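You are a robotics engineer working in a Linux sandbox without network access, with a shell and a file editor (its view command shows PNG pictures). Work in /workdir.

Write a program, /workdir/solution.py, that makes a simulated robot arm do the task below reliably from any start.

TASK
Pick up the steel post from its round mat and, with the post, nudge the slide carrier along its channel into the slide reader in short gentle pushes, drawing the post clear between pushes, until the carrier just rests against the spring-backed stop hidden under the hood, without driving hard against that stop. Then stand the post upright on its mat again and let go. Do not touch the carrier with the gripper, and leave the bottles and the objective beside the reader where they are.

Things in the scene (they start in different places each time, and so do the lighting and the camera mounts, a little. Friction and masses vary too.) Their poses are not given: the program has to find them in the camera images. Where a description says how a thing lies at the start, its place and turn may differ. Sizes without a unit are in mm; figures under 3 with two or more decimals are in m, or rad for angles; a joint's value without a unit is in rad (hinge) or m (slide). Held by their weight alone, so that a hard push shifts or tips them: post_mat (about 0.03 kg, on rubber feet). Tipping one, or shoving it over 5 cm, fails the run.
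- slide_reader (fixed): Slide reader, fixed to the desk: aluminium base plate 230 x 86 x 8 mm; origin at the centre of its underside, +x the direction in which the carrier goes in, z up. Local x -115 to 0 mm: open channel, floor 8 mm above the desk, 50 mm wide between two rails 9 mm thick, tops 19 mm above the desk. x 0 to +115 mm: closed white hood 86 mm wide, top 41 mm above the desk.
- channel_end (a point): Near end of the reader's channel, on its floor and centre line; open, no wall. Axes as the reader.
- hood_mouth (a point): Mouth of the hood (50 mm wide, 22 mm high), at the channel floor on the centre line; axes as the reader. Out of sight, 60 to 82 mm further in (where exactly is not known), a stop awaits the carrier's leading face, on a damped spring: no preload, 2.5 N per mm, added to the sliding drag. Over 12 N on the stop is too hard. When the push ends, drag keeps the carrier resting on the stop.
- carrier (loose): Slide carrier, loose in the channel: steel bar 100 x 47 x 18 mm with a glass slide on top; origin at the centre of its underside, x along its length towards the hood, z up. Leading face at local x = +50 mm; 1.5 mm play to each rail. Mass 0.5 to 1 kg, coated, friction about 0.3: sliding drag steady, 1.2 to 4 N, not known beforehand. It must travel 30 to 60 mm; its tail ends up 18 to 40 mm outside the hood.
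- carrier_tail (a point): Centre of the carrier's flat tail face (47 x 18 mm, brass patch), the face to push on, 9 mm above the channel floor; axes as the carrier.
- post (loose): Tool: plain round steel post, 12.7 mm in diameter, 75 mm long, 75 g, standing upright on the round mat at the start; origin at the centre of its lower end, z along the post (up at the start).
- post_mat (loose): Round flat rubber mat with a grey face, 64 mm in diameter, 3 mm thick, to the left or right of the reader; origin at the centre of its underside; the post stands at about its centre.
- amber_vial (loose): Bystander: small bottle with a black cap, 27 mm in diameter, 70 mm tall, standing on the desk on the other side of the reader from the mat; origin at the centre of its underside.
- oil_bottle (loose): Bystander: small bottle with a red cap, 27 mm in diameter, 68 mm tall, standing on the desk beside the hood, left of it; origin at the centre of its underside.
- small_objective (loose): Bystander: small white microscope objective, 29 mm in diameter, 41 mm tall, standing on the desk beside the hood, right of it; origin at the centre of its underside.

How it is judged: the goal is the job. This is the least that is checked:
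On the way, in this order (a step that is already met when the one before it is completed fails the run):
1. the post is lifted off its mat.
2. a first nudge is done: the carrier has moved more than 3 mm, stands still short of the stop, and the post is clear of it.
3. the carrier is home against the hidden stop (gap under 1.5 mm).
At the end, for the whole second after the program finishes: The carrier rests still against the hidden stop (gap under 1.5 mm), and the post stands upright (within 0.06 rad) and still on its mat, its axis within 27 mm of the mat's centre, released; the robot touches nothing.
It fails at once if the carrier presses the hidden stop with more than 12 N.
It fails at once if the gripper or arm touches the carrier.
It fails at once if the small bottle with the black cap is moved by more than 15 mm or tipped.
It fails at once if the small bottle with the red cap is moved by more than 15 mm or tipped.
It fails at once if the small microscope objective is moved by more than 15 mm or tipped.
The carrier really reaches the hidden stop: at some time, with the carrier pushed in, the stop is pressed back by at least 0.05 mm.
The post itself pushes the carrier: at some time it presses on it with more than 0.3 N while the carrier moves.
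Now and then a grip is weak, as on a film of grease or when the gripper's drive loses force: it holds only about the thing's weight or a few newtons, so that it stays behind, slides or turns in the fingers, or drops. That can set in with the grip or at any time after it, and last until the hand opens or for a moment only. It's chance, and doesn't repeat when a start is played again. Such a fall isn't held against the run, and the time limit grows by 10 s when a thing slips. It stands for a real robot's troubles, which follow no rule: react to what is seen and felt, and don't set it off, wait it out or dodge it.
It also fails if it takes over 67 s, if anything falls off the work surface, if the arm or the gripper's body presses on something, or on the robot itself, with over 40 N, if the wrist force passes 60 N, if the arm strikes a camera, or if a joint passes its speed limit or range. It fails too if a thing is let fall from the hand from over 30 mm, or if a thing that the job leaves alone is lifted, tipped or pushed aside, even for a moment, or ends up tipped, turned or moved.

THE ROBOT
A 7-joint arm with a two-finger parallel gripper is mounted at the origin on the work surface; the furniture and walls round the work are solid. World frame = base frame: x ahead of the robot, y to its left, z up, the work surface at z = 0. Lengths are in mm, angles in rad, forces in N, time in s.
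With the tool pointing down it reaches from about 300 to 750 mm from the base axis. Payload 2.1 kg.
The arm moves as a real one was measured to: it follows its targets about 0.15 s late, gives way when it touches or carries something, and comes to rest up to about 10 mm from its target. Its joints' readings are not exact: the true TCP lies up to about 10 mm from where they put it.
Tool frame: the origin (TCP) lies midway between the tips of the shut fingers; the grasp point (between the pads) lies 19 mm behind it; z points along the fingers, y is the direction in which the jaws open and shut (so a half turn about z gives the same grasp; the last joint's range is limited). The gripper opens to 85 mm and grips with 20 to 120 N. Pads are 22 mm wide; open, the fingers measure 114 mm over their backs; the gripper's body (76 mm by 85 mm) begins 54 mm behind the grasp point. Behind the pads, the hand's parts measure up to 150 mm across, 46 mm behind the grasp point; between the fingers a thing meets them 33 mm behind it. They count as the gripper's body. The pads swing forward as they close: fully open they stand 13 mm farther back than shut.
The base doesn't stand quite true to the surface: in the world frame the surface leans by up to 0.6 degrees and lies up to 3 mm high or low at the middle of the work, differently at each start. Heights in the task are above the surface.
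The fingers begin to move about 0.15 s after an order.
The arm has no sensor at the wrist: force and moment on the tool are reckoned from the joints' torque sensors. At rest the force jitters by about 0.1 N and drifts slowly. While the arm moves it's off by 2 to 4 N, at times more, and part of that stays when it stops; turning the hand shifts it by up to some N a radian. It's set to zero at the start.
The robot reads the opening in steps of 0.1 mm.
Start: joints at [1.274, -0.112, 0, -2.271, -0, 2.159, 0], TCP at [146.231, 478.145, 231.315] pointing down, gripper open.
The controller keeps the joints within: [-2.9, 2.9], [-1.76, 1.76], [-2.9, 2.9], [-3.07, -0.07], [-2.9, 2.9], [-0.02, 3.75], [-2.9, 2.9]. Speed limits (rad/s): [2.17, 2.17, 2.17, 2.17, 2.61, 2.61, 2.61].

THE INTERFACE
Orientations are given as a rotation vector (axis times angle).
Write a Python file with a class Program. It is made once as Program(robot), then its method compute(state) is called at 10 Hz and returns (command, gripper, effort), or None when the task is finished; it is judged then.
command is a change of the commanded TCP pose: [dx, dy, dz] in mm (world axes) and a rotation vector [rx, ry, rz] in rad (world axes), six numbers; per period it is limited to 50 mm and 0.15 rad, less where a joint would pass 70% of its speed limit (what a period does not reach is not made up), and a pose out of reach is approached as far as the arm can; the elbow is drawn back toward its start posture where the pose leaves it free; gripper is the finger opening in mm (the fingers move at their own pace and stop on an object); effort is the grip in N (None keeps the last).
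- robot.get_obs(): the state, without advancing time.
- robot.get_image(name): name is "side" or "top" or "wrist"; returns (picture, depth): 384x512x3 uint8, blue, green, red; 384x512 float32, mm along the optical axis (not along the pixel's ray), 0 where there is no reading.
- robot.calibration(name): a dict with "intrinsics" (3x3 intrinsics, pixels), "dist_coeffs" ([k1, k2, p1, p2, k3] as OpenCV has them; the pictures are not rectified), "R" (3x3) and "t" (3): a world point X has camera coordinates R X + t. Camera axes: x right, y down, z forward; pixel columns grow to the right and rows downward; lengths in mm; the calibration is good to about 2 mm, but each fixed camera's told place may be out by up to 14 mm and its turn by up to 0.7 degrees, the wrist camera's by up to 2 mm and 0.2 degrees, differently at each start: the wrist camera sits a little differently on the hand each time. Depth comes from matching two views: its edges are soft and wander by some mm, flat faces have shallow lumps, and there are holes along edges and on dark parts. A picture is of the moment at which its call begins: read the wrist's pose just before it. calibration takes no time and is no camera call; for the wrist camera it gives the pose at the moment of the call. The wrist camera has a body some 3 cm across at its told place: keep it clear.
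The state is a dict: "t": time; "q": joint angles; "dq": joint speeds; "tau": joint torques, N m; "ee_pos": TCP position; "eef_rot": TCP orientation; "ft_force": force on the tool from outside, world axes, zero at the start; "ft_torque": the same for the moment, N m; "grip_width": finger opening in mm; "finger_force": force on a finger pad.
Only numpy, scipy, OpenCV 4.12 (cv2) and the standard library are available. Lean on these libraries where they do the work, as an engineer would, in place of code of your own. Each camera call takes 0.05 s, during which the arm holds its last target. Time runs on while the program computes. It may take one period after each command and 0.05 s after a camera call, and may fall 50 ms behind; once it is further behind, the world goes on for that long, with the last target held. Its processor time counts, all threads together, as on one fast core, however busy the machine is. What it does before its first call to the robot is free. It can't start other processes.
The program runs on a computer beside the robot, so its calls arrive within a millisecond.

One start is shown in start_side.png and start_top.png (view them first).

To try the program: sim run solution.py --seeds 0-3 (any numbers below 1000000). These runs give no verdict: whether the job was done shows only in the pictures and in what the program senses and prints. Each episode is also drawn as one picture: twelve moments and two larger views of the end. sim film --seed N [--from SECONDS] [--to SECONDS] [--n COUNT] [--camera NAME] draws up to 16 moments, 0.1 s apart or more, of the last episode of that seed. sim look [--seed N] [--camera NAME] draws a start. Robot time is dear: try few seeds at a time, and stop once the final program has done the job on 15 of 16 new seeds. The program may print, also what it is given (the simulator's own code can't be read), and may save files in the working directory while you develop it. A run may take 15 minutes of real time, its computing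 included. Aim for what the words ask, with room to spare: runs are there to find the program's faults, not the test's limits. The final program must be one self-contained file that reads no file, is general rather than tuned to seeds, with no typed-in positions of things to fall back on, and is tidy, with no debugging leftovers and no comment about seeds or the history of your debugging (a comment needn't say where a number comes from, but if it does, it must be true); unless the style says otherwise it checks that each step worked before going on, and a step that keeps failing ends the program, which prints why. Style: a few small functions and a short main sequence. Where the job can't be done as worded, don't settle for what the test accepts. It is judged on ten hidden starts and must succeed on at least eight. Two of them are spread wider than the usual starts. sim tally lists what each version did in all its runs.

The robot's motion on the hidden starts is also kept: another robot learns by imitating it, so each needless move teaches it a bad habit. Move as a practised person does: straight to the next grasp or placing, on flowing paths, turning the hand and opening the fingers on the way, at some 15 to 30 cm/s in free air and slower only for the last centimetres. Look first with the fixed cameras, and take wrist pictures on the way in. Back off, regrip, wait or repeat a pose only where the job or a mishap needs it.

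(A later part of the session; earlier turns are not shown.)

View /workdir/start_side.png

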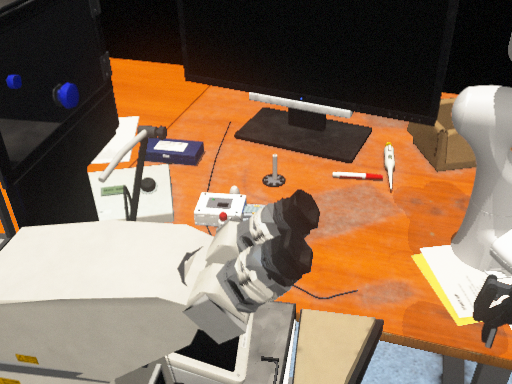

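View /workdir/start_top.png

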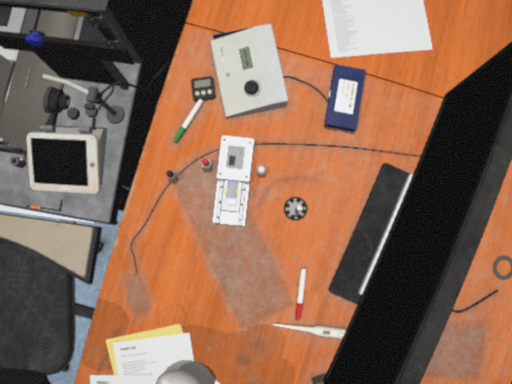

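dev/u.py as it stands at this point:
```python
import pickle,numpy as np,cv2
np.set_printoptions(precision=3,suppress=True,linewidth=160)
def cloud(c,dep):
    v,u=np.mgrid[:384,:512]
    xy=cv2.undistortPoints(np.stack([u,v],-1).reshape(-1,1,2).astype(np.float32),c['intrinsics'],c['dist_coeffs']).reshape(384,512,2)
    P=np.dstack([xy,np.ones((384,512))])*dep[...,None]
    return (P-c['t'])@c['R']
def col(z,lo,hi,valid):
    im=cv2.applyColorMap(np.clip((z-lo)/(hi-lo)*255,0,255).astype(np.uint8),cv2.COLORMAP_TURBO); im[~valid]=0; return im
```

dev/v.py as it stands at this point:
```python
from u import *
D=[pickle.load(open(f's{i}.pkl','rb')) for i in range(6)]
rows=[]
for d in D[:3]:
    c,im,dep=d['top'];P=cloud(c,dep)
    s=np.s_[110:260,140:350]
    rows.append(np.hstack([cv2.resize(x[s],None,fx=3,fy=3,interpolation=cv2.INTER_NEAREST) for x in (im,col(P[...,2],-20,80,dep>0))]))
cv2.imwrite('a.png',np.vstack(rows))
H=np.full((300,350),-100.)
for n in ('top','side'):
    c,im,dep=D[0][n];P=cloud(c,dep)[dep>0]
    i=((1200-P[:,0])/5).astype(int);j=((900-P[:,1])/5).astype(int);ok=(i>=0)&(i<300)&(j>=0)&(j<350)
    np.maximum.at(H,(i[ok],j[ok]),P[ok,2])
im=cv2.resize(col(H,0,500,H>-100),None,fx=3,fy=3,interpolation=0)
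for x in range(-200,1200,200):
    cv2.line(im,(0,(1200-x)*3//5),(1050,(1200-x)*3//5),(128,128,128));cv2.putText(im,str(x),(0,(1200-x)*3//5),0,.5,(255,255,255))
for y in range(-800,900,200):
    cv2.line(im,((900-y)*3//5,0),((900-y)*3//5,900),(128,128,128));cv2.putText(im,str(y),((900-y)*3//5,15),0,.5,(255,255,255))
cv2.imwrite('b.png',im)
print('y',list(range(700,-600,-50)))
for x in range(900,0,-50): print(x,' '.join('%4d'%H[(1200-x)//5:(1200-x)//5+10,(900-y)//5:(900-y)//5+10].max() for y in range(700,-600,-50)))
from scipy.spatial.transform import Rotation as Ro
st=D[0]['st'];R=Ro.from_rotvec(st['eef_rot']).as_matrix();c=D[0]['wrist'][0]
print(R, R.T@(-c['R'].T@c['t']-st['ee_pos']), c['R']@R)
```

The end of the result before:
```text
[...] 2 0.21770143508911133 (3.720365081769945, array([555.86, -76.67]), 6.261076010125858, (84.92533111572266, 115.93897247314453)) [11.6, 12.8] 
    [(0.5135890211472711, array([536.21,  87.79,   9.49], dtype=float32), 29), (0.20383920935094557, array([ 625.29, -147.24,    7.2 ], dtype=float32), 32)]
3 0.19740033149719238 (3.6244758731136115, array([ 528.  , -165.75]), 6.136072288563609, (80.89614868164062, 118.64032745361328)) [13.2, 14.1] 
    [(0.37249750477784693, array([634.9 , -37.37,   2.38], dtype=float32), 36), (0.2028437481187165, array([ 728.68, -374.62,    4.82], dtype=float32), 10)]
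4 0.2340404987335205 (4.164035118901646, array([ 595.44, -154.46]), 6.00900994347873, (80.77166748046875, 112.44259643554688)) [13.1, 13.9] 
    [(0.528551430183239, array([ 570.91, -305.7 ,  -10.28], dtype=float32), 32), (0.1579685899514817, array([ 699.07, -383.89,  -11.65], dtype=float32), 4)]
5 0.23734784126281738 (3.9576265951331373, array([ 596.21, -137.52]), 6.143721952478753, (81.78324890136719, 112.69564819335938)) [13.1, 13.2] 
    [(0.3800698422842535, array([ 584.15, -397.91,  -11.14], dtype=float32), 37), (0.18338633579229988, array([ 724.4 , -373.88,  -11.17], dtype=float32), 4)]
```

```bash
cd /workdir/dev; cat > e1_tail.py <<'E'
import pickle
np.set_printoptions(precision=2,suppress=True,linewidth=200)
def down(yaw): return Rotation.from_euler('xz',[np.pi,yaw])
class Program:
    def __init__(s, robot):
        s.r=robot; s.st=robot.get_obs(); s.cmd=s.st['ee_pos'].copy(); s.rot=Rotation.from_rotvec(s.st['eef_rot']); s.grip=85; s.log=[]; s.fr=[]; s.g=s.main()
    def compute(s,st):
        s.st=st; s.log.append((st,s.cmd.copy(),s.rot.as_rotvec()))
        o=next(s.g,None)
        if o is None: pickle.dump((s.log,s.fr),open('dev/e1.pkl','wb'))
        return o
    def snap(s):
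        s.fr.append((s.r.get_obs(),s.r.calibration('wrist'))+tuple(s.r.get_image('wrist')))
    def to(s,p,R):
        d=np.r_[p-s.cmd,(R*s.rot.inv()).as_rotvec()]; s.cmd=p.copy(); s.rot=R
        return d,s.grip,80
    def move(s,p,R,T):
        p0,R0=s.cmd,s.rot; w=(R*R0.inv()).as_rotvec(); n=int(T*10)
        for i in range(1,n+1):
            u=i/n;u=u*u*(3-2*u)
            yield s.to(p0+(p-p0)*u,Rotation.from_rotvec(w*u)*R0)
    def wait(s,n):
        for i in range(n): yield s.to(s.cmd,s.rot)
    def servo(s,p,R,n):
        for i in range(n):
            e=(R*Rotation.from_rotvec(s.st['eef_rot']).inv()).as_rotvec()
            yield s.to(s.cmd+0.3*(p-s.st['ee_pos']),Rotation.from_rotvec(.3*e)*s.rot)
    def main(s):
        b,p=survey(View(s.r,'top')); m,a=b[0][1:3]; post=p[0][1].astype(float); post[2]=0
        R=down(np.arctan2(post[1],post[0]))
        yield from s.move(post+UP*130,R,3.5)
        s.snap()
        yield from s.wait(8)
        s.snap()
        P=View(s.r,'wrist').points; d=np.linalg.norm(P[...,:2]-post[:2],axis=-1)
        q=P[(d<35)&(P[...,2]>50)&(P[...,2]<100)]; top=np.percentile(q[:,2],90); c=np.median(q[q[:,2]>top-3],axis=0); print(post,c)
        yield from s.move(c+UP*15,R,.8)
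        yield from s.servo(c+UP*15,R,12)
        s.snap()
        yield from s.move(s.cmd-UP*48,s.rot,1)
        yield from s.wait(4)
        yield from s.servo(c-UP*33,R,10)
        s.snap()
        s.grip=0
        yield from s.wait(15)
        s.snap()
        yield from s.move(s.cmd+UP*90,s.rot,1)
        yield from s.wait(5)
        s.snap()
        ax=np.array([np.cos(a),np.sin(a),0]); g=np.r_[m,0]-ax*108; R=down(a)
        yield from s.move(g+UP*130,R,1.5)
        s.snap()
        yield from s.move(g+UP*90,R,.8)
        yield from s.wait(3)
        yield from s.servo(g+UP*90,R,10)
        s.snap()
        for k in range(3):
            yield from s.move(s.cmd+ax*12,s.rot,1)
            yield from s.wait(6)
            yield from s.move(s.cmd-ax*7,s.rot,.3)
            yield from s.wait(6)
            s.snap()
E
cat base.py e1_tail.py > e1.py; cd ..; sim run dev/e1.py --seeds 0; cd dev; cat > v.py <<'E'
from u import *
from scipy.spatial.transform import Rotation as Ro
log,fr=pickle.load(open('e1.pkl','rb'))
f=lambda v,n=1:' '.join(f'%7.{n}f'%x for x in v)
for st,c,r in log: print('%5.2f'%st['t'],f(c),'|',f(st['ee_pos']-c),'|',f(1000*(Ro.from_rotvec(st['eef_rot'])*Ro.from_rotvec(r).inv()).as_rotvec(),0).replace('   ',' '),'|',f(st['ft_force']),'%.1f %.0f'%(st['grip_width'],st['finger_force']))
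ims=[x[2] for x in fr][:9]
cv2.imwrite('a.png',np.vstack([np.hstack(ims[i:i+3]) for i in (0,3,6)]))
ims=[col(cloud(x[1],x[3])[...,2],-10,110,x[3]>0) for x in fr][:9]
cv2.imwrite('b.png',np.vstack([np.hstack(ims[i:i+3]) for i in (0,3,6)]))
E
python3 v.py | tr -s ' '
```

View /workdir/dev/a.png

View /workdir/dev/b.png

```text
seed 0: ran (24.92 s, 0.17 s of it while the program computed)
  peaks (forces smoothed over 0.04 s; joint_speed as a share of its limit): {'wrist_N': 1.75, 'joint_speed': 0.34}
  printed:
    [ 575.07 -266.24    0.  ] [ 571.27 -274.11   84.78]
seed 0 drawn, picture: /workdir/pics/film_7_0.png
1 run
 0.00 146.1 477.8 231.1 | 0.0 0.0 0.0 | 0 0 0 | 0.0 0.0 0.0 85.4 0
 0.33 147.1 476.0 230.8 | -1.0 1.8 0.2 | 0 -0 4 | -0.0 -0.0 0.0 85.4 0
 0.42 150.2 470.8 230.1 | -4.0 6.8 0.8 | -0 0 16 | -0.3 0.2 0.3 85.1 0
 0.53 155.0 462.3 229.0 | -7.4 13.4 0.4 | -3 1 31 | -1.4 0.7 0.4 84.9 0
 0.62 161.6 450.8 227.4 | -9.3 19.7 -1.1 | -10 5 45 | -1.3 1.3 -0.0 84.9 0
 0.72 169.9 436.6 225.5 | -10.3 25.0 -2.4 | -17 9 58 | -1.0 2.3 -1.0 84.9 0
 0.82 179.6 419.7 223.2 | -11.6 29.1 -2.2 | -22 14 70 | -0.6 2.8 -0.2 84.9 0
 0.93 190.7 400.4 220.6 | -13.5 32.2 -1.0 | -25 20 80 | 0.0 1.9 -0.7 84.9 0
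 1.02 203.1 378.9 217.7 | -15.8 34.5 0.2 | -28 26 89 | 0.9 2.2 -0.5 84.9 0
 1.12 216.6 355.5 214.5 | -17.5 36.1 1.1 | -32 30 97 | 0.3 1.7 -0.9 84.9 0
 1.23 231.2 330.3 211.0 | -18.9 37.5 1.7 | -34 34 104 | 1.3 1.0 -0.8 84.9 0
 1.32 246.6 303.5 207.4 | -20.0 39.1 2.1 | -34 36 111 | 0.3 1.1 0.2 84.9 0
 1.43 262.8 275.4 203.6 | -21.1 40.5 2.3 | -33 39 116 | 1.3 2.0 -1.1 84.9 0
 1.52 279.7 246.1 199.6 | -22.1 41.7 2.6 | -31 40 121 | 1.7 0.7 -0.1 84.9 0
 1.62 297.1 215.9 195.5 | -23.2 42.6 3.0 | -27 41 123 | 2.8 0.9 -0.9 84.9 0
 1.73 314.9 184.9 191.3 | -24.4 43.3 3.6 | -23 40 122 | 2.3 0.3 -1.4 84.9 0
 1.82 333.1 153.5 187.0 | -25.6 43.9 4.1 | -19 38 119 | 4.0 -0.8 -0.6 84.9 0
 1.93 351.4 121.7 182.7 | -26.8 44.4 4.8 | -15 35 112 | 4.9 -0.6 -2.0 84.9 0
 2.02 369.8 89.8 178.4 | -28.8 44.9 6.7 | -7 29 109 | 4.1 -0.3 -2.1 84.9 0
 2.12 388.1 58.1 174.1 | -31.6 45.5 8.8 | 3 21 108 | 3.5 -1.9 -2.1 84.9 0
 2.23 406.2 26.6 169.8 | -34.5 46.0 9.9 | 13 12 107 | 2.9 -2.5 -0.9 84.9 0
 2.33 424.1 -4.3 165.6 | -35.5 45.9 11.1 | 16 3 107 | 4.1 -3.2 -0.4 84.9 0
 2.42 441.5 -34.6 161.5 | -35.1 43.9 11.9 | 8 -4 109 | 4.3 -3.9 -0.5 84.9 0
 2.52 458.4 -63.8 157.5 | -34.8 41.9 12.2 | 0 -7 109 | 5.1 -4.7 -0.1 84.9 0
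 2.62 474.6 -92.0 153.7 | -34.4 40.8 12.1 | -2 -7 106 | 5.3 -4.8 -0.6 84.9 0
 2.73 490.0 -118.7 150.0 | -33.7 39.4 11.9 | -3 -7 101 | 4.7 -5.6 -1.0 84.9 0
 2.83 504.6 -144.0 146.6 | -32.6 37.7 11.7 | -4 -6 96 | 4.8 -6.4 0.4 84.9 0
 2.92 518.1 -167.4 143.4 | -30.7 35.5 11.3 | -7 -7 89 | 5.9 -6.3 -0.6 84.9 0
 3.02 530.5 -188.9 140.5 | -27.9 32.2 10.5 | -12 -11 82 | 5.7 -6.6 -1.0 84.9 0
 3.12 541.6 -208.1 137.9 | -24.8 27.2 9.4 | -19 -17 74 | 5.8 -7.9 -1.3 84.9 0
 3.23 551.3 -225.0 135.6 | -21.4 22.4 8.0 | -28 -21 65 | 5.3 -8.4 0.9 84.9 0
 3.33 559.5 -239.3 133.7 | -18.6 18.7 6.5 | -32 -21 59 | 4.8 -8.0 0.0 84.9 0
 3.42 566.2 -250.8 132.1 | -15.9 14.9 5.1 | -33 -19 55 | 4.3 -8.6 -0.3 84.9 0
 3.52 571.0 -259.2 131.0 | -13.1 10.6 3.8 | -32 -16 52 | 4.0 -7.4 0.2 84.9 0
 3.62 574.0 -264.5 130.2 | -10.0 5.9 2.5 | -31 -14 45 | 4.2 -9.0 -0.9 84.9 0
 3.73 575.1 -266.2 130.0 | -6.5 1.0 1.1 | -29 -12 34 | 4.3 -8.8 -1.0 84.9 0
 3.88 575.1 -266.2 130.0 | -2.3 -2.1 -0.5 | -24 -11 20 | 3.9 -9.5 -0.5 84.9 0
 3.98 575.1 -266.2 130.0 | -0.9 -1.2 -0.8 | -19 -12 17 | 3.5 -9.7 -0.4 84.9 0
 4.08 575.1 -266.2 130.0 | 0.3 0.1 -1.1 | -14 -14 14 | 3.6 -9.7 -0.3 84.9 0
 4.17 575.1 -266.2 130.0 | 1.1 1.0 -1.7 | -9 -16 11 | 3.9 -9.8 -0.2 84.9 0
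 4.28 575.1 -266.2 130.0 | 1.6 1.4 -2.2 | -5 -17 9 | 4.2 -10.0 -0.1 84.9 0
 4.38 575.1 -266.2 130.0 | 1.9 1.2 -2.7 | -3 -17 9 | 4.1 -10.0 -0.3 84.9 0
 4.47 575.1 -266.2 130.0 | 2.2 1.1 -3.1 | -2 -17 8 | 4.1 -9.8 -0.2 84.9 0
 4.58 575.1 -266.2 130.0 | 2.5 1.0 -3.4 | -2 -16 8 | 4.1 -9.8 -0.1 84.9 0
 4.78 574.9 -266.6 128.7 | 3.1 1.1 -2.7 | -2 -15 8 | 4.0 -9.7 0.1 84.9 0
 4.88 574.5 -267.5 125.3 | 3.3 1.9 0.3 | -1 -14 8 | 4.2 -9.6 -0.0 84.9 0
 4.97 573.9 -268.7 120.4 | 3.5 3.1 4.4 | -0 -13 8 | 4.5 -9.4 -0.1 84.9 0
 5.08 573.2 -270.2 114.9 | 3.0 4.1 8.4 | 3 -11 8 | 5.5 -9.6 0.8 84.9 0
 5.17 572.5 -271.6 109.3 | 1.0 4.9 9.9 | 7 -5 7 | 5.1 -10.0 1.2 84.9 0
 5.28 571.9 -272.9 104.5 | -1.3 5.5 9.0 | 12 4 6 | 5.3 -10.2 1.1 84.9 0
 5.38 571.4 -273.8 101.1 | -3.0 5.7 6.6 | 15 11 5 | 5.3 -9.4 0.8 84.9 0
 5.47 571.3 -274.1 99.8 | -3.5 5.1 3.4 | 16 13 5 | 5.3 -9.8 0.7 84.9 0
 5.58 572.3 -275.7 98.8 | -4.6 6.0 1.8 | 21 17 8 | 5.4 -9.8 0.4 84.9 0
 5.67 573.4 -277.0 98.5 | -4.9 6.5 1.4 | 24 18 9 | 5.0 -9.6 0.4 84.9 0
 5.78 574.2 -278.1 98.5 | -4.7 6.3 1.6 | 24 17 10 | 4.6 -9.3 -0.1 84.9 0
 5.88 574.7 -278.8 98.4 | -4.2 5.8 1.8 | 22 16 10 | 4.8 -8.9 -0.5 84.9 0
 5.97 575.0 -279.1 98.3 | -3.6 5.3 1.9 | 20 15 10 | 4.7 -9.2 -0.5 84.9 0
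 6.08 574.9 -279.2 98.2 | -3.1 4.8 2.0 | 19 14 9 | 4.6 -8.8 -0.7 84.9 0
 6.17 574.8 -279.1 98.0 | -2.8 4.5 1.9 | 17 13 8 | 4.7 -8.7 -0.8 84.9 0
 6.28 574.6 -279.0 98.0 | -2.5 4.2 1.8 | 16 13 8 | 4.8 -8.8 -0.8 84.9 0
 6.38 574.3 -278.8 98.0 | -2.4 4.0 1.5 | 15 13 7 | 5.1 -8.8 -0.6 84.9 0
 6.47 574.1 -278.6 98.1 | -2.3 3.8 1.1 | 15 13 7 | 5.0 -8.8 -0.3 84.9 0
 6.58 573.9 -278.4 98.3 | -2.2 3.7 0.7 | 15 14 7 | 5.1 -9.0 -0.3 84.9 0
 6.67 573.8 -278.2 98.5 | -2.1 3.6 0.2 | 15 14 7 | 5.1 -9.0 -0.3 84.9 0
 6.83 573.8 -278.2 97.2 | -2.1 3.7 1.3 | 16 14 7 | 5.1 -9.0 -0.2 84.9 0
 6.92 573.8 -278.2 93.5 | -2.1 3.8 4.7 | 16 14 7 | 5.2 -8.9 0.0 84.9 0
 7.03 573.8 -278.2 88.1 | -2.6 4.1 8.8 | 17 14 7 | 5.4 -9.6 0.1 84.9 0
 7.12 573.8 -278.2 81.6 | -3.4 4.6 11.7 | 17 15 7 | 5.3 -9.3 1.3 84.9 0
 7.22 573.8 -278.2 74.5 | -4.1 4.8 12.6 | 17 15 7 | 5.8 -9.1 1.0 84.9 0
 7.33 573.8 -278.2 67.4 | -4.4 4.8 12.1 | 17 16 7 | 5.9 -10.0 0.4 84.9 0
 7.42 573.8 -278.2 60.9 | -4.4 4.7 10.8 | 16 16 7 | 5.7 -10.1 0.1 84.9 0
 7.53 573.8 -278.2 55.5 | -4.2 4.6 9.0 | 16 17 7 | 6.7 -9.9 0.5 84.9 0
 7.62 573.8 -278.2 51.9 | -4.1 4.5 6.6 | 15 17 7 | 6.8 -9.3 0.1 84.9 0
 7.72 573.8 -278.2 50.5 | -4.0 4.3 3.5 | 15 16 7 | 6.8 -9.1 -0.2 84.9 0
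 7.83 573.8 -278.2 50.5 | -3.8 4.2 1.0 | 15 16 7 | 6.8 -9.0 -0.0 84.9 0
 7.92 573.8 -278.2 50.5 | -3.6 4.2 0.6 | 14 15 7 | 6.9 -9.0 0.5 84.9 0
 8.03 573.8 -278.2 50.5 | -3.4 4.1 0.6 | 14 14 7 | 6.8 -9.0 0.4 84.9 0
 8.12 573.8 -278.2 50.5 | -3.4 4.0 0.5 | 14 14 7 | 6.8 -8.9 0.3 84.9 0
 8.22 574.1 -278.2 50.7 | -3.7 4.0 0.2 | 13 14 7 | 6.7 -8.9 0.4 84.9 0
 8.32 574.3 -278.2 51.0 | -3.9 4.0 -0.1 | 13 15 7 | 6.7 -9.1 0.5 84.9 0
 8.43 574.6 -278.2 51.2 | -4.0 4.1 -0.4 | 13 14 7 | 6.6 -9.1 0.4 84.9 0
 8.53 574.8 -278.2 51.5 | -4.1 4.2 -0.7 | 13 14 7 | 6.5 -9.1 0.5 84.9 0
 8.62 575.0 -278.2 51.8 | -4.3 4.3 -1.0 | 13 14 7 | 6.5 -9.2 0.3 84.9 0
 8.72 575.1 -278.3 52.1 | -4.3 4.4 -1.3 | 13 13 7 | 6.5 -9.1 0.4 84.9 0
 8.82 575.3 -278.3 52.4 | -4.1 4.3 -1.3 | 12 12 7 | 6.4 -9.0 0.0 84.9 0
 8.93 575.3 -278.4 52.6 | -3.8 4.2 -1.2 | 12 11 7 | 6.2 -9.0 -0.1 84.9 0
 9.03 575.2 -278.3 52.7 | -3.5 4.1 -1.2 | 12 10 7 | 5.8 -9.2 -0.3 84.9 0
 9.12 575.1 -278.3 52.8 | -3.2 3.9 -1.1 | 11 9 7 | 5.8 -9.2 -0.4 84.9 0
 9.28 575.1 -278.3 52.8 | -3.1 3.9 -1.1 | 11 9 7 | 5.7 -9.1 -0.3 84.9 0
 9.38 575.1 -278.3 52.8 | -3.1 3.9 -1.1 | 11 9 7 | 5.9 -9.1 -0.4 79.4 0
 9.47 575.1 -278.3 52.8 | -3.1 3.9 -1.1 | 11 9 7 | 5.9 -9.2 -0.5 65.9 0
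 9.57 575.1 -278.3 52.8 | -3.1 3.9 -1.1 | 11 9 7 | 5.8 -9.2 -0.5 51.1 0
 9.68 575.1 -278.3 52.8 | -3.1 3.9 -1.1 | 11 9 7 | 5.8 -9.3 -0.4 35.6 0
 9.78 575.1 -278.3 52.8 | -3.1 3.9 -1.1 | 11 9 7 | 5.8 -9.3 -0.4 19.7 0
 9.88 575.1 -278.3 52.8 | -2.7 3.5 -0.8 | 10 8 7 | 5.9 -9.2 -1.4 10.4 78
 9.97 575.1 -278.3 52.8 | -2.7 3.6 -0.8 | 11 8 7 | 5.7 -9.5 -0.9 10.4 78
10.07 575.1 -278.3 52.8 | -2.7 3.7 -0.8 | 11 8 7 | 5.6 -9.4 -0.9 10.4 78
10.18 575.1 -278.3 52.8 | -2.7 3.7 -0.8 | 11 8 7 | 5.8 -9.4 -1.0 10.4 78
10.28 575.1 -278.3 52.8 | -2.7 3.7 -0.8 | 11 8 7 | 5.7 -9.6 -1.2 10.4 78
10.38 575.1 -278.3 52.8 | -2.7 3.7 -0.9 | 11 8 7 | 5.8 -9.6 -1.0 10.4 78
10.47 575.1 -278.3 52.8 | -2.7 3.7 -0.9 | 11 8 7 | 5.8 -9.5 -0.9 10.4 78
10.57 575.1 -278.3 52.8 | -2.7 3.7 -0.9 | 11 9 7 | 5.8 -9.6 -0.9 10.4 78
10.68 575.1 -278.3 52.8 | -2.7 3.7 -0.9 | 11 9 7 | 5.8 -9.5 -0.9 10.4 78
10.82 575.1 -278.3 55.3 | -2.7 3.7 -3.4 | 11 9 7 | 5.9 -9.6 -0.6 10.4 78
10.93 575.1 -278.3 62.2 | -2.5 3.6 -10.1 | 11 8 7 | 5.5 -9.4 -1.5 10.4 78
11.03 575.1 -278.3 72.2 | -0.5 2.6 -18.2 | 8 4 7 | 5.4 -9.3 -2.8 10.4 78
11.12 575.1 -278.3 84.5 | 3.4 0.8 -24.5 | 3 -6 7 | 4.7 -9.9 -3.9 10.4 78
11.22 575.1 -278.3 97.8 | 6.8 -0.7 -27.1 | -1 -16 8 | 5.0 -10.2 -4.2 10.4 78
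11.32 575.1 -278.3 111.1 | 7.9 -1.0 -26.2 | -2 -20 8 | 4.4 -10.6 -4.2 10.4 78
11.43 575.1 -278.3 123.4 | 7.9 -0.8 -23.1 | -2 -21 8 | 5.2 -10.0 -3.4 10.4 78
11.53 575.1 -278.3 133.4 | 7.4 -0.4 -19.1 | -1 -21 8 | 5.2 -9.5 -2.6 10.4 78
11.62 575.1 -278.3 140.3 | 6.6 0.0 -14.3 | -0 -21 8 | 5.2 -9.4 -2.0 10.4 78
11.72 575.1 -278.3 142.8 | 6.0 0.4 -8.7 | 1 -20 8 | 6.2 -9.7 -2.0 10.4 78
11.82 575.1 -278.3 142.8 | 5.4 0.7 -4.4 | 1 -19 8 | 6.3 -9.8 -2.2 10.4 78
11.93 575.1 -278.3 142.8 | 4.9 0.9 -3.9 | 2 -18 8 | 6.8 -9.9 -3.1 10.4 78
12.03 575.1 -278.3 142.8 | 4.5 1.0 -4.0 | 2 -16 8 | 6.8 -10.1 -2.8 10.4 78
12.12 575.1 -278.3 142.8 | 4.4 1.1 -4.0 | 2 -16 8 | 7.0 -10.1 -2.5 10.4 78
12.22 575.1 -278.3 142.8 | 4.4 1.1 -4.0 | 2 -16 8 | 6.9 -10.0 -2.6 10.4 78
12.38 573.4 -275.1 142.6 | 6.1 -2.1 -3.9 | 2 -16 10 | 6.8 -10.1 -2.5 10.4 78
12.47 568.7 -266.1 142.2 | 10.9 -10.0 -3.6 | 3 -16 13 | 6.8 -11.0 -1.7 10.4 78
12.57 561.5 -252.3 141.5 | 17.4 -19.2 -4.6 | 6 -13 17 | 7.5 -11.7 -0.7 10.4 78
12.68 552.1 -234.4 140.5 | 22.3 -26.2 -6.6 | 14 -5 21 | 7.2 -12.2 -1.6 10.4 78
12.78 541.1 -213.5 139.5 | 25.1 -30.4 -7.3 | 22 7 25 | 7.7 -11.0 -1.7 10.4 78
12.88 529.0 -190.3 138.3 | 26.4 -32.1 -6.4 | 28 21 29 | 6.7 -12.5 -1.3 10.4 78
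12.97 516.1 -165.8 137.0 | 27.4 -32.5 -5.1 | 31 29 32 | 7.4 -12.9 -1.1 10.4 78
13.07 503.0 -140.8 135.8 | 27.3 -32.1 -4.6 | 31 33 35 | 7.3 -11.4 -0.7 10.4 78
13.18 490.2 -116.3 134.5 | 26.1 -30.8 -4.7 | 31 37 36 | 5.8 -11.2 -1.2 10.4 78
13.28 478.0 -93.1 133.3 | 24.1 -28.8 -5.0 | 28 39 36 | 5.5 -13.0 -2.3 10.4 78
13.38 467.0 -72.1 132.2 | 21.3 -25.8 -5.1 | 25 40 36 | 5.0 -11.2 -1.6 10.4 78
13.47 457.7 -54.3 131.3 | 17.8 -22.1 -5.0 | 19 41 35 | 4.5 -10.8 -1.5 10.4 78
13.57 450.4 -40.4 130.6 | 13.6 -17.5 -4.9 | 14 41 34 | 5.4 -11.4 -1.6 10.4 78
13.68 445.7 -31.4 130.2 | 8.8 -11.9 -4.8 | 8 39 31 | 5.5 -11.8 -1.9 10.4 78
13.78 444.0 -28.3 130.0 | 3.6 -5.2 -4.7 | 4 37 26 | 6.4 -11.1 -2.0 10.4 78
13.93 444.0 -28.3 128.3 | -1.3 0.2 -2.5 | 0 33 19 | 5.9 -10.9 -1.3 10.4 78
14.03 444.0 -28.3 123.8 | -1.7 0.1 1.8 | -0 30 17 | 6.4 -10.9 -1.4 10.4 78
14.12 444.0 -28.3 117.3 | -2.4 0.1 6.7 | -1 28 15 | 6.0 -10.4 -0.4 10.4 78
14.22 444.0 -28.3 110.0 | -4.0 0.1 11.0 | -1 25 14 | 5.3 -10.1 0.6 10.4 78
14.32 444.0 -28.3 102.7 | -5.6 0.1 13.1 | -0 23 13 | 4.9 -10.4 0.7 10.4 78
14.43 444.0 -28.3 96.2 | -6.4 0.2 12.3 | 2 23 12 | 4.8 -11.2 0.7 10.4 78
14.53 444.0 -28.3 91.7 | -6.4 0.5 9.2 | 4 23 11 | 4.7 -11.1 0.5 10.4 78
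14.62 444.0 -28.3 90.0 | -5.9 0.8 4.5 | 6 23 10 | 4.7 -11.6 -0.4 10.4 78
14.72 444.0 -28.3 90.0 | -5.4 1.0 0.4 | 7 23 9 | 4.6 -11.1 -0.9 10.4 78
14.82 444.0 -28.3 90.0 | -5.1 1.0 -0.8 | 7 22 9 | 4.7 -11.0 -0.7 10.4 78
14.93 444.0 -28.3 90.0 | -4.7 1.0 -0.8 | 7 21 9 | 4.7 -11.2 -0.6 10.4 78
15.03 445.5 -28.6 90.2 | -6.0 1.4 -0.9 | 10 27 11 | 4.4 -11.1 -0.8 10.4 78
15.12 446.8 -28.9 90.4 | -6.5 1.7 -0.9 | 12 30 12 | 3.8 -11.1 -0.9 10.4 78
15.22 447.9 -29.2 90.6 | -6.1 2.0 -0.6 | 13 30 12 | 3.6 -11.4 -1.0 10.4 78
15.32 448.6 -29.5 90.6 | -5.2 2.4 -0.1 | 15 28 10 | 3.5 -11.5 -1.4 10.4 78
15.43 448.8 -29.9 90.4 | -4.3 2.6 0.4 | 16 26 8 | 3.4 -11.6 -1.7 10.4 78
15.53 448.7 -30.2 90.2 | -3.6 2.6 0.7 | 16 25 6 | 3.1 -11.6 -1.9 10.4 78
15.62 448.3 -30.4 89.9 | -3.3 2.4 0.7 | 15 24 4 | 3.7 -11.4 -1.6 10.4 78
15.72 448.0 -30.5 89.7 | -3.3 2.3 0.5 | 14 23 4 | 4.4 -11.1 -1.5 10.4 78
15.82 447.8 -30.5 89.7 | -3.4 2.1 0.3 | 14 22 3 | 4.4 -11.0 -1.6 10.4 78
15.93 447.7 -30.4 89.7 | -3.5 2.0 0.1 | 13 22 3 | 4.5 -10.8 -1.5 10.4 78
16.07 448.0 -30.6 89.7 | -3.8 2.2 0.0 | 13 22 4 | 4.5 -10.7 -1.4 10.4 78
16.18 448.8 -31.1 89.7 | -4.6 2.7 0.0 | 13 22 4 | 4.5 -10.7 -1.4 10.4 78
16.27 449.9 -31.8 89.7 | -5.6 3.1 0.1 | 13 22 3 | 4.5 -10.5 -1.2 10.4 78
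16.38 451.3 -32.7 89.7 | -6.7 3.3 0.2 | 12 21 3 | 4.0 -10.4 -1.3 10.4 78
16.48 452.8 -33.6 89.7 | -7.9 3.5 0.3 | 12 19 1 | 4.5 -10.0 -1.6 10.4 78
16.57 454.3 -34.6 89.7 | -8.9 3.6 0.5 | 12 18 0 | 4.4 -10.0 -1.8 10.4 78
16.68 455.7 -35.4 89.7 | -9.2 3.6 1.1 | 11 16 -1 | 4.0 -9.8 -2.1 10.4 78
16.77 456.8 -36.2 89.7 | -8.9 3.4 1.4 | 11 15 -2 | 3.7 -9.8 -2.3 10.4 78
16.88 457.6 -36.6 89.7 | -8.2 3.2 1.4 | 11 14 -4 | 3.9 -10.0 -1.9 10.4 78
16.98 457.9 -36.8 89.7 | -7.4 2.8 1.1 | 11 14 -4 | 3.7 -10.5 -2.0 10.4 78
17.07 457.9 -36.8 89.7 | -6.7 2.5 0.8 | 11 14 -5 | 3.9 -10.3 -1.5 10.4 78
17.18 457.9 -36.8 89.7 | -6.4 2.4 0.6 | 11 14 -5 | 3.8 -10.4 -1.4 10.4 78
17.27 457.9 -36.8 89.7 | -6.3 2.5 0.5 | 11 14 -5 | 3.8 -10.5 -1.4 10.4 78
17.38 457.9 -36.8 89.7 | -6.3 2.5 0.5 | 11 14 -5 | 3.8 -10.6 -1.4 10.4 78
17.48 457.9 -36.8 89.7 | -6.3 2.5 0.5 | 11 14 -5 | 3.7 -10.6 -1.4 10.4 78
17.57 457.9 -36.8 89.7 | -6.3 2.5 0.6 | 11 14 -5 | 3.7 -10.7 -1.5 10.4 78
17.68 456.3 -35.9 89.7 | -4.8 1.6 0.6 | 11 14 -5 | 3.7 -10.8 -1.5 10.4 78
17.77 453.5 -34.1 89.7 | -1.9 0.1 0.6 | 11 14 -4 | 3.7 -10.8 -1.6 10.4 78
17.88 451.9 -33.1 89.7 | -0.4 0.2 0.5 | 11 15 -2 | 4.2 -11.1 -1.7 10.4 78
17.98 451.9 -33.1 89.7 | -1.4 1.5 -0.3 | 11 17 1 | 5.1 -11.7 -1.1 10.4 78
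18.07 451.9 -33.1 89.7 | -2.3 2.3 -0.9 | 11 18 3 | 6.0 -11.4 -0.8 10.4 78
18.18 451.9 -33.1 89.7 | -2.4 2.2 -1.0 | 11 19 2 | 6.2 -11.4 -0.7 10.4 78
18.27 451.9 -33.1 89.7 | -2.5 1.9 -1.0 | 11 19 2 | 5.9 -11.4 -0.9 10.4 78
18.38 451.9 -33.1 89.7 | -2.5 1.8 -1.0 | 11 19 2 | 6.0 -11.5 -0.8 10.4 78
18.48 451.9 -33.1 89.7 | -2.5 1.9 -1.0 | 11 19 2 | 6.0 -11.5 -0.8 10.4 78
18.62 452.2 -33.3 89.7 | -2.7 2.1 -1.0 | 11 19 2 | 5.9 -11.6 -0.9 10.4 78
18.73 453.0 -33.8 89.7 | -3.5 2.5 -1.0 | 11 19 2 | 5.9 -11.5 -0.9 10.4 78
18.82 454.1 -34.5 89.7 | -4.7 3.0 -1.0 | 11 19 1 | 5.8 -11.3 -0.9 10.4 78
18.93 455.5 -35.3 89.7 | -6.1 3.3 -1.0 | 11 19 -0 | 6.2 -11.3 -1.0 10.4 78
19.02 457.0 -36.3 89.7 | -7.6 3.6 -0.9 | 11 18 -2 | 6.1 -11.1 -1.3 10.4 78
19.12 458.5 -37.2 89.7 | -8.4 3.7 -0.4 | 11 17 -3 | 5.8 -10.7 -1.4 10.4 78
19.23 459.9 -38.1 89.7 | -8.4 3.8 0.5 | 11 15 -5 | 5.3 -10.2 -1.7 10.4 78
19.32 461.1 -38.8 89.7 | -8.1 3.7 1.2 | 11 12 -6 | 4.6 -10.3 -2.0 10.4 78
19.43 461.8 -39.3 89.7 | -7.7 3.4 1.3 | 11 11 -8 | 4.3 -10.4 -2.0 10.4 78
19.52 462.1 -39.5 89.7 | -6.9 3.1 1.1 | 11 11 -8 | 4.5 -10.3 -1.8 10.4 78
19.62 462.1 -39.5 89.7 | -6.2 2.7 0.8 | 11 12 -9 | 4.7 -9.9 -1.3 10.4 78
19.73 462.1 -39.5 89.7 | -5.9 2.6 0.5 | 11 12 -9 | 4.6 -10.0 -1.0 10.4 78
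19.82 462.1 -39.5 89.7 | -5.9 2.6 0.4 | 11 12 -9 | 4.5 -10.0 -1.0 10.4 78
19.93 462.1 -39.5 89.7 | -5.9 2.7 0.5 | 11 12 -9 | 4.6 -10.0 -0.9 10.4 78
20.02 462.1 -39.5 89.7 | -5.9 2.7 0.5 | 11 12 -9 | 4.6 -10.0 -0.9 10.4 78
20.12 462.1 -39.5 89.7 | -5.9 2.7 0.5 | 11 12 -9 | 4.5 -10.0 -0.9 10.4 78
20.23 460.6 -38.5 89.7 | -4.3 1.7 0.4 | 11 12 -9 | 4.6 -10.0 -1.0 10.4 78
20.32 457.7 -36.7 89.7 | -1.4 0.2 0.5 | 11 12 -8 | 4.8 -10.3 -0.9 10.4 78
20.43 456.2 -35.8 89.7 | 0.0 0.2 0.3 | 11 12 -6 | 5.5 -11.2 -1.0 10.4 78
20.52 456.2 -35.8 89.7 | -1.0 1.5 -0.4 | 11 14 -4 | 6.5 -11.6 -1.0 10.4 78
20.62 456.2 -35.8 89.7 | -1.9 2.2 -1.0 | 11 16 -2 | 6.8 -11.3 -1.0 10.4 78
20.73 456.2 -35.8 89.7 | -2.0 2.3 -1.1 | 11 16 -2 | 7.1 -11.4 -0.9 10.4 78
20.82 456.2 -35.8 89.7 | -2.0 2.2 -1.1 | 11 16 -2 | 7.0 -11.5 -0.8 10.4 78
20.93 456.2 -35.8 89.7 | -2.0 2.2 -1.1 | 11 16 -2 | 7.0 -11.3 -0.9 10.4 78
21.02 456.2 -35.8 89.7 | -2.0 2.1 -1.1 | 11 16 -2 | 6.9 -11.3 -0.9 10.4 78
21.18 456.5 -35.9 89.7 | -2.3 2.3 -1.1 | 11 16 -3 | 6.9 -11.3 -0.8 10.4 78
21.27 457.2 -36.4 89.7 | -3.1 2.7 -1.1 | 11 16 -3 | 7.0 -11.1 -0.8 10.4 78
21.38 458.4 -37.1 89.7 | -4.2 3.1 -1.1 | 11 16 -3 | 6.8 -10.9 -0.6 10.4 78
21.48 459.8 -38.0 89.7 | -5.6 3.5 -1.1 | 11 16 -4 | 6.8 -10.4 -1.0 10.4 78
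21.57 461.3 -38.9 89.7 | -7.1 3.9 -1.0 | 11 16 -6 | 6.8 -10.1 -1.4 10.4 78
21.68 462.8 -39.9 89.7 | -7.9 4.1 -0.5 | 11 15 -7 | 6.3 -9.8 -2.1 10.4 78
21.77 464.1 -40.8 89.7 | -8.0 4.1 0.4 | 11 12 -9 | 5.9 -9.4 -2.1 10.4 78
21.88 465.3 -41.5 89.7 | -7.7 4.1 1.1 | 11 10 -10 | 5.4 -9.7 -1.9 10.4 78
21.98 466.1 -42.0 89.7 | -7.2 3.9 1.3 | 11 9 -11 | 4.9 -9.5 -1.6 10.4 78
22.07 466.3 -42.1 89.7 | -6.5 3.5 1.0 | 11 9 -12 | 4.8 -9.4 -1.2 10.4 78
22.18 466.3 -42.1 89.7 | -5.8 3.2 0.7 | 11 9 -13 | 4.8 -9.7 -1.2 10.4 78
22.27 466.3 -42.1 89.7 | -5.4 3.2 0.4 | 11 9 -13 | 4.6 -9.5 -1.2 10.4 78
22.38 466.3 -42.1 89.7 | -5.4 3.2 0.3 | 11 10 -13 | 4.7 -9.5 -1.1 10.4 78
22.48 466.3 -42.1 89.7 | -5.4 3.2 0.4 | 11 10 -13 | 4.7 -9.5 -1.1 10.4 78
22.57 466.3 -42.1 89.7 | -5.4 3.2 0.4 | 11 10 -13 | 4.7 -9.4 -1.1 10.4 78
22.68 466.3 -42.1 89.7 | -5.4 3.2 0.4 | 11 10 -13 | 4.7 -9.6 -1.2 10.4 78
22.77 464.8 -41.2 89.7 | -3.8 2.2 0.4 | 11 10 -13 | 4.7 -9.5 -1.2 10.4 78
22.88 462.0 -39.4 89.7 | -1.0 0.4 0.4 | 11 10 -13 | 4.6 -9.5 -1.1 10.4 78
22.98 460.4 -38.4 89.7 | 0.5 0.0 0.3 | 11 10 -11 | 5.2 -10.2 -0.8 10.4 78
23.07 460.4 -38.4 89.7 | -0.5 1.2 -0.5 | 11 12 -9 | 5.8 -11.4 -0.6 10.4 78
23.18 460.4 -38.4 89.7 | -1.4 2.0 -1.1 | 11 13 -7 | 5.9 -11.3 -0.9 10.4 78
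23.27 460.4 -38.4 89.7 | -1.5 2.0 -1.2 | 11 14 -7 | 6.0 -11.3 -0.7 10.4 78
23.38 460.4 -38.4 89.7 | -1.5 2.0 -1.2 | 11 14 -7 | 5.9 -11.2 -0.8 10.4 78
23.48 460.4 -38.4 89.7 | -1.5 2.0 -1.2 | 11 14 -7 | 6.0 -11.3 -0.7 10.4 78
23.57 460.4 -38.4 89.7 | -1.5 2.0 -1.2 | 11 14 -7 | 6.0 -11.2 -0.7 10.4 78
```

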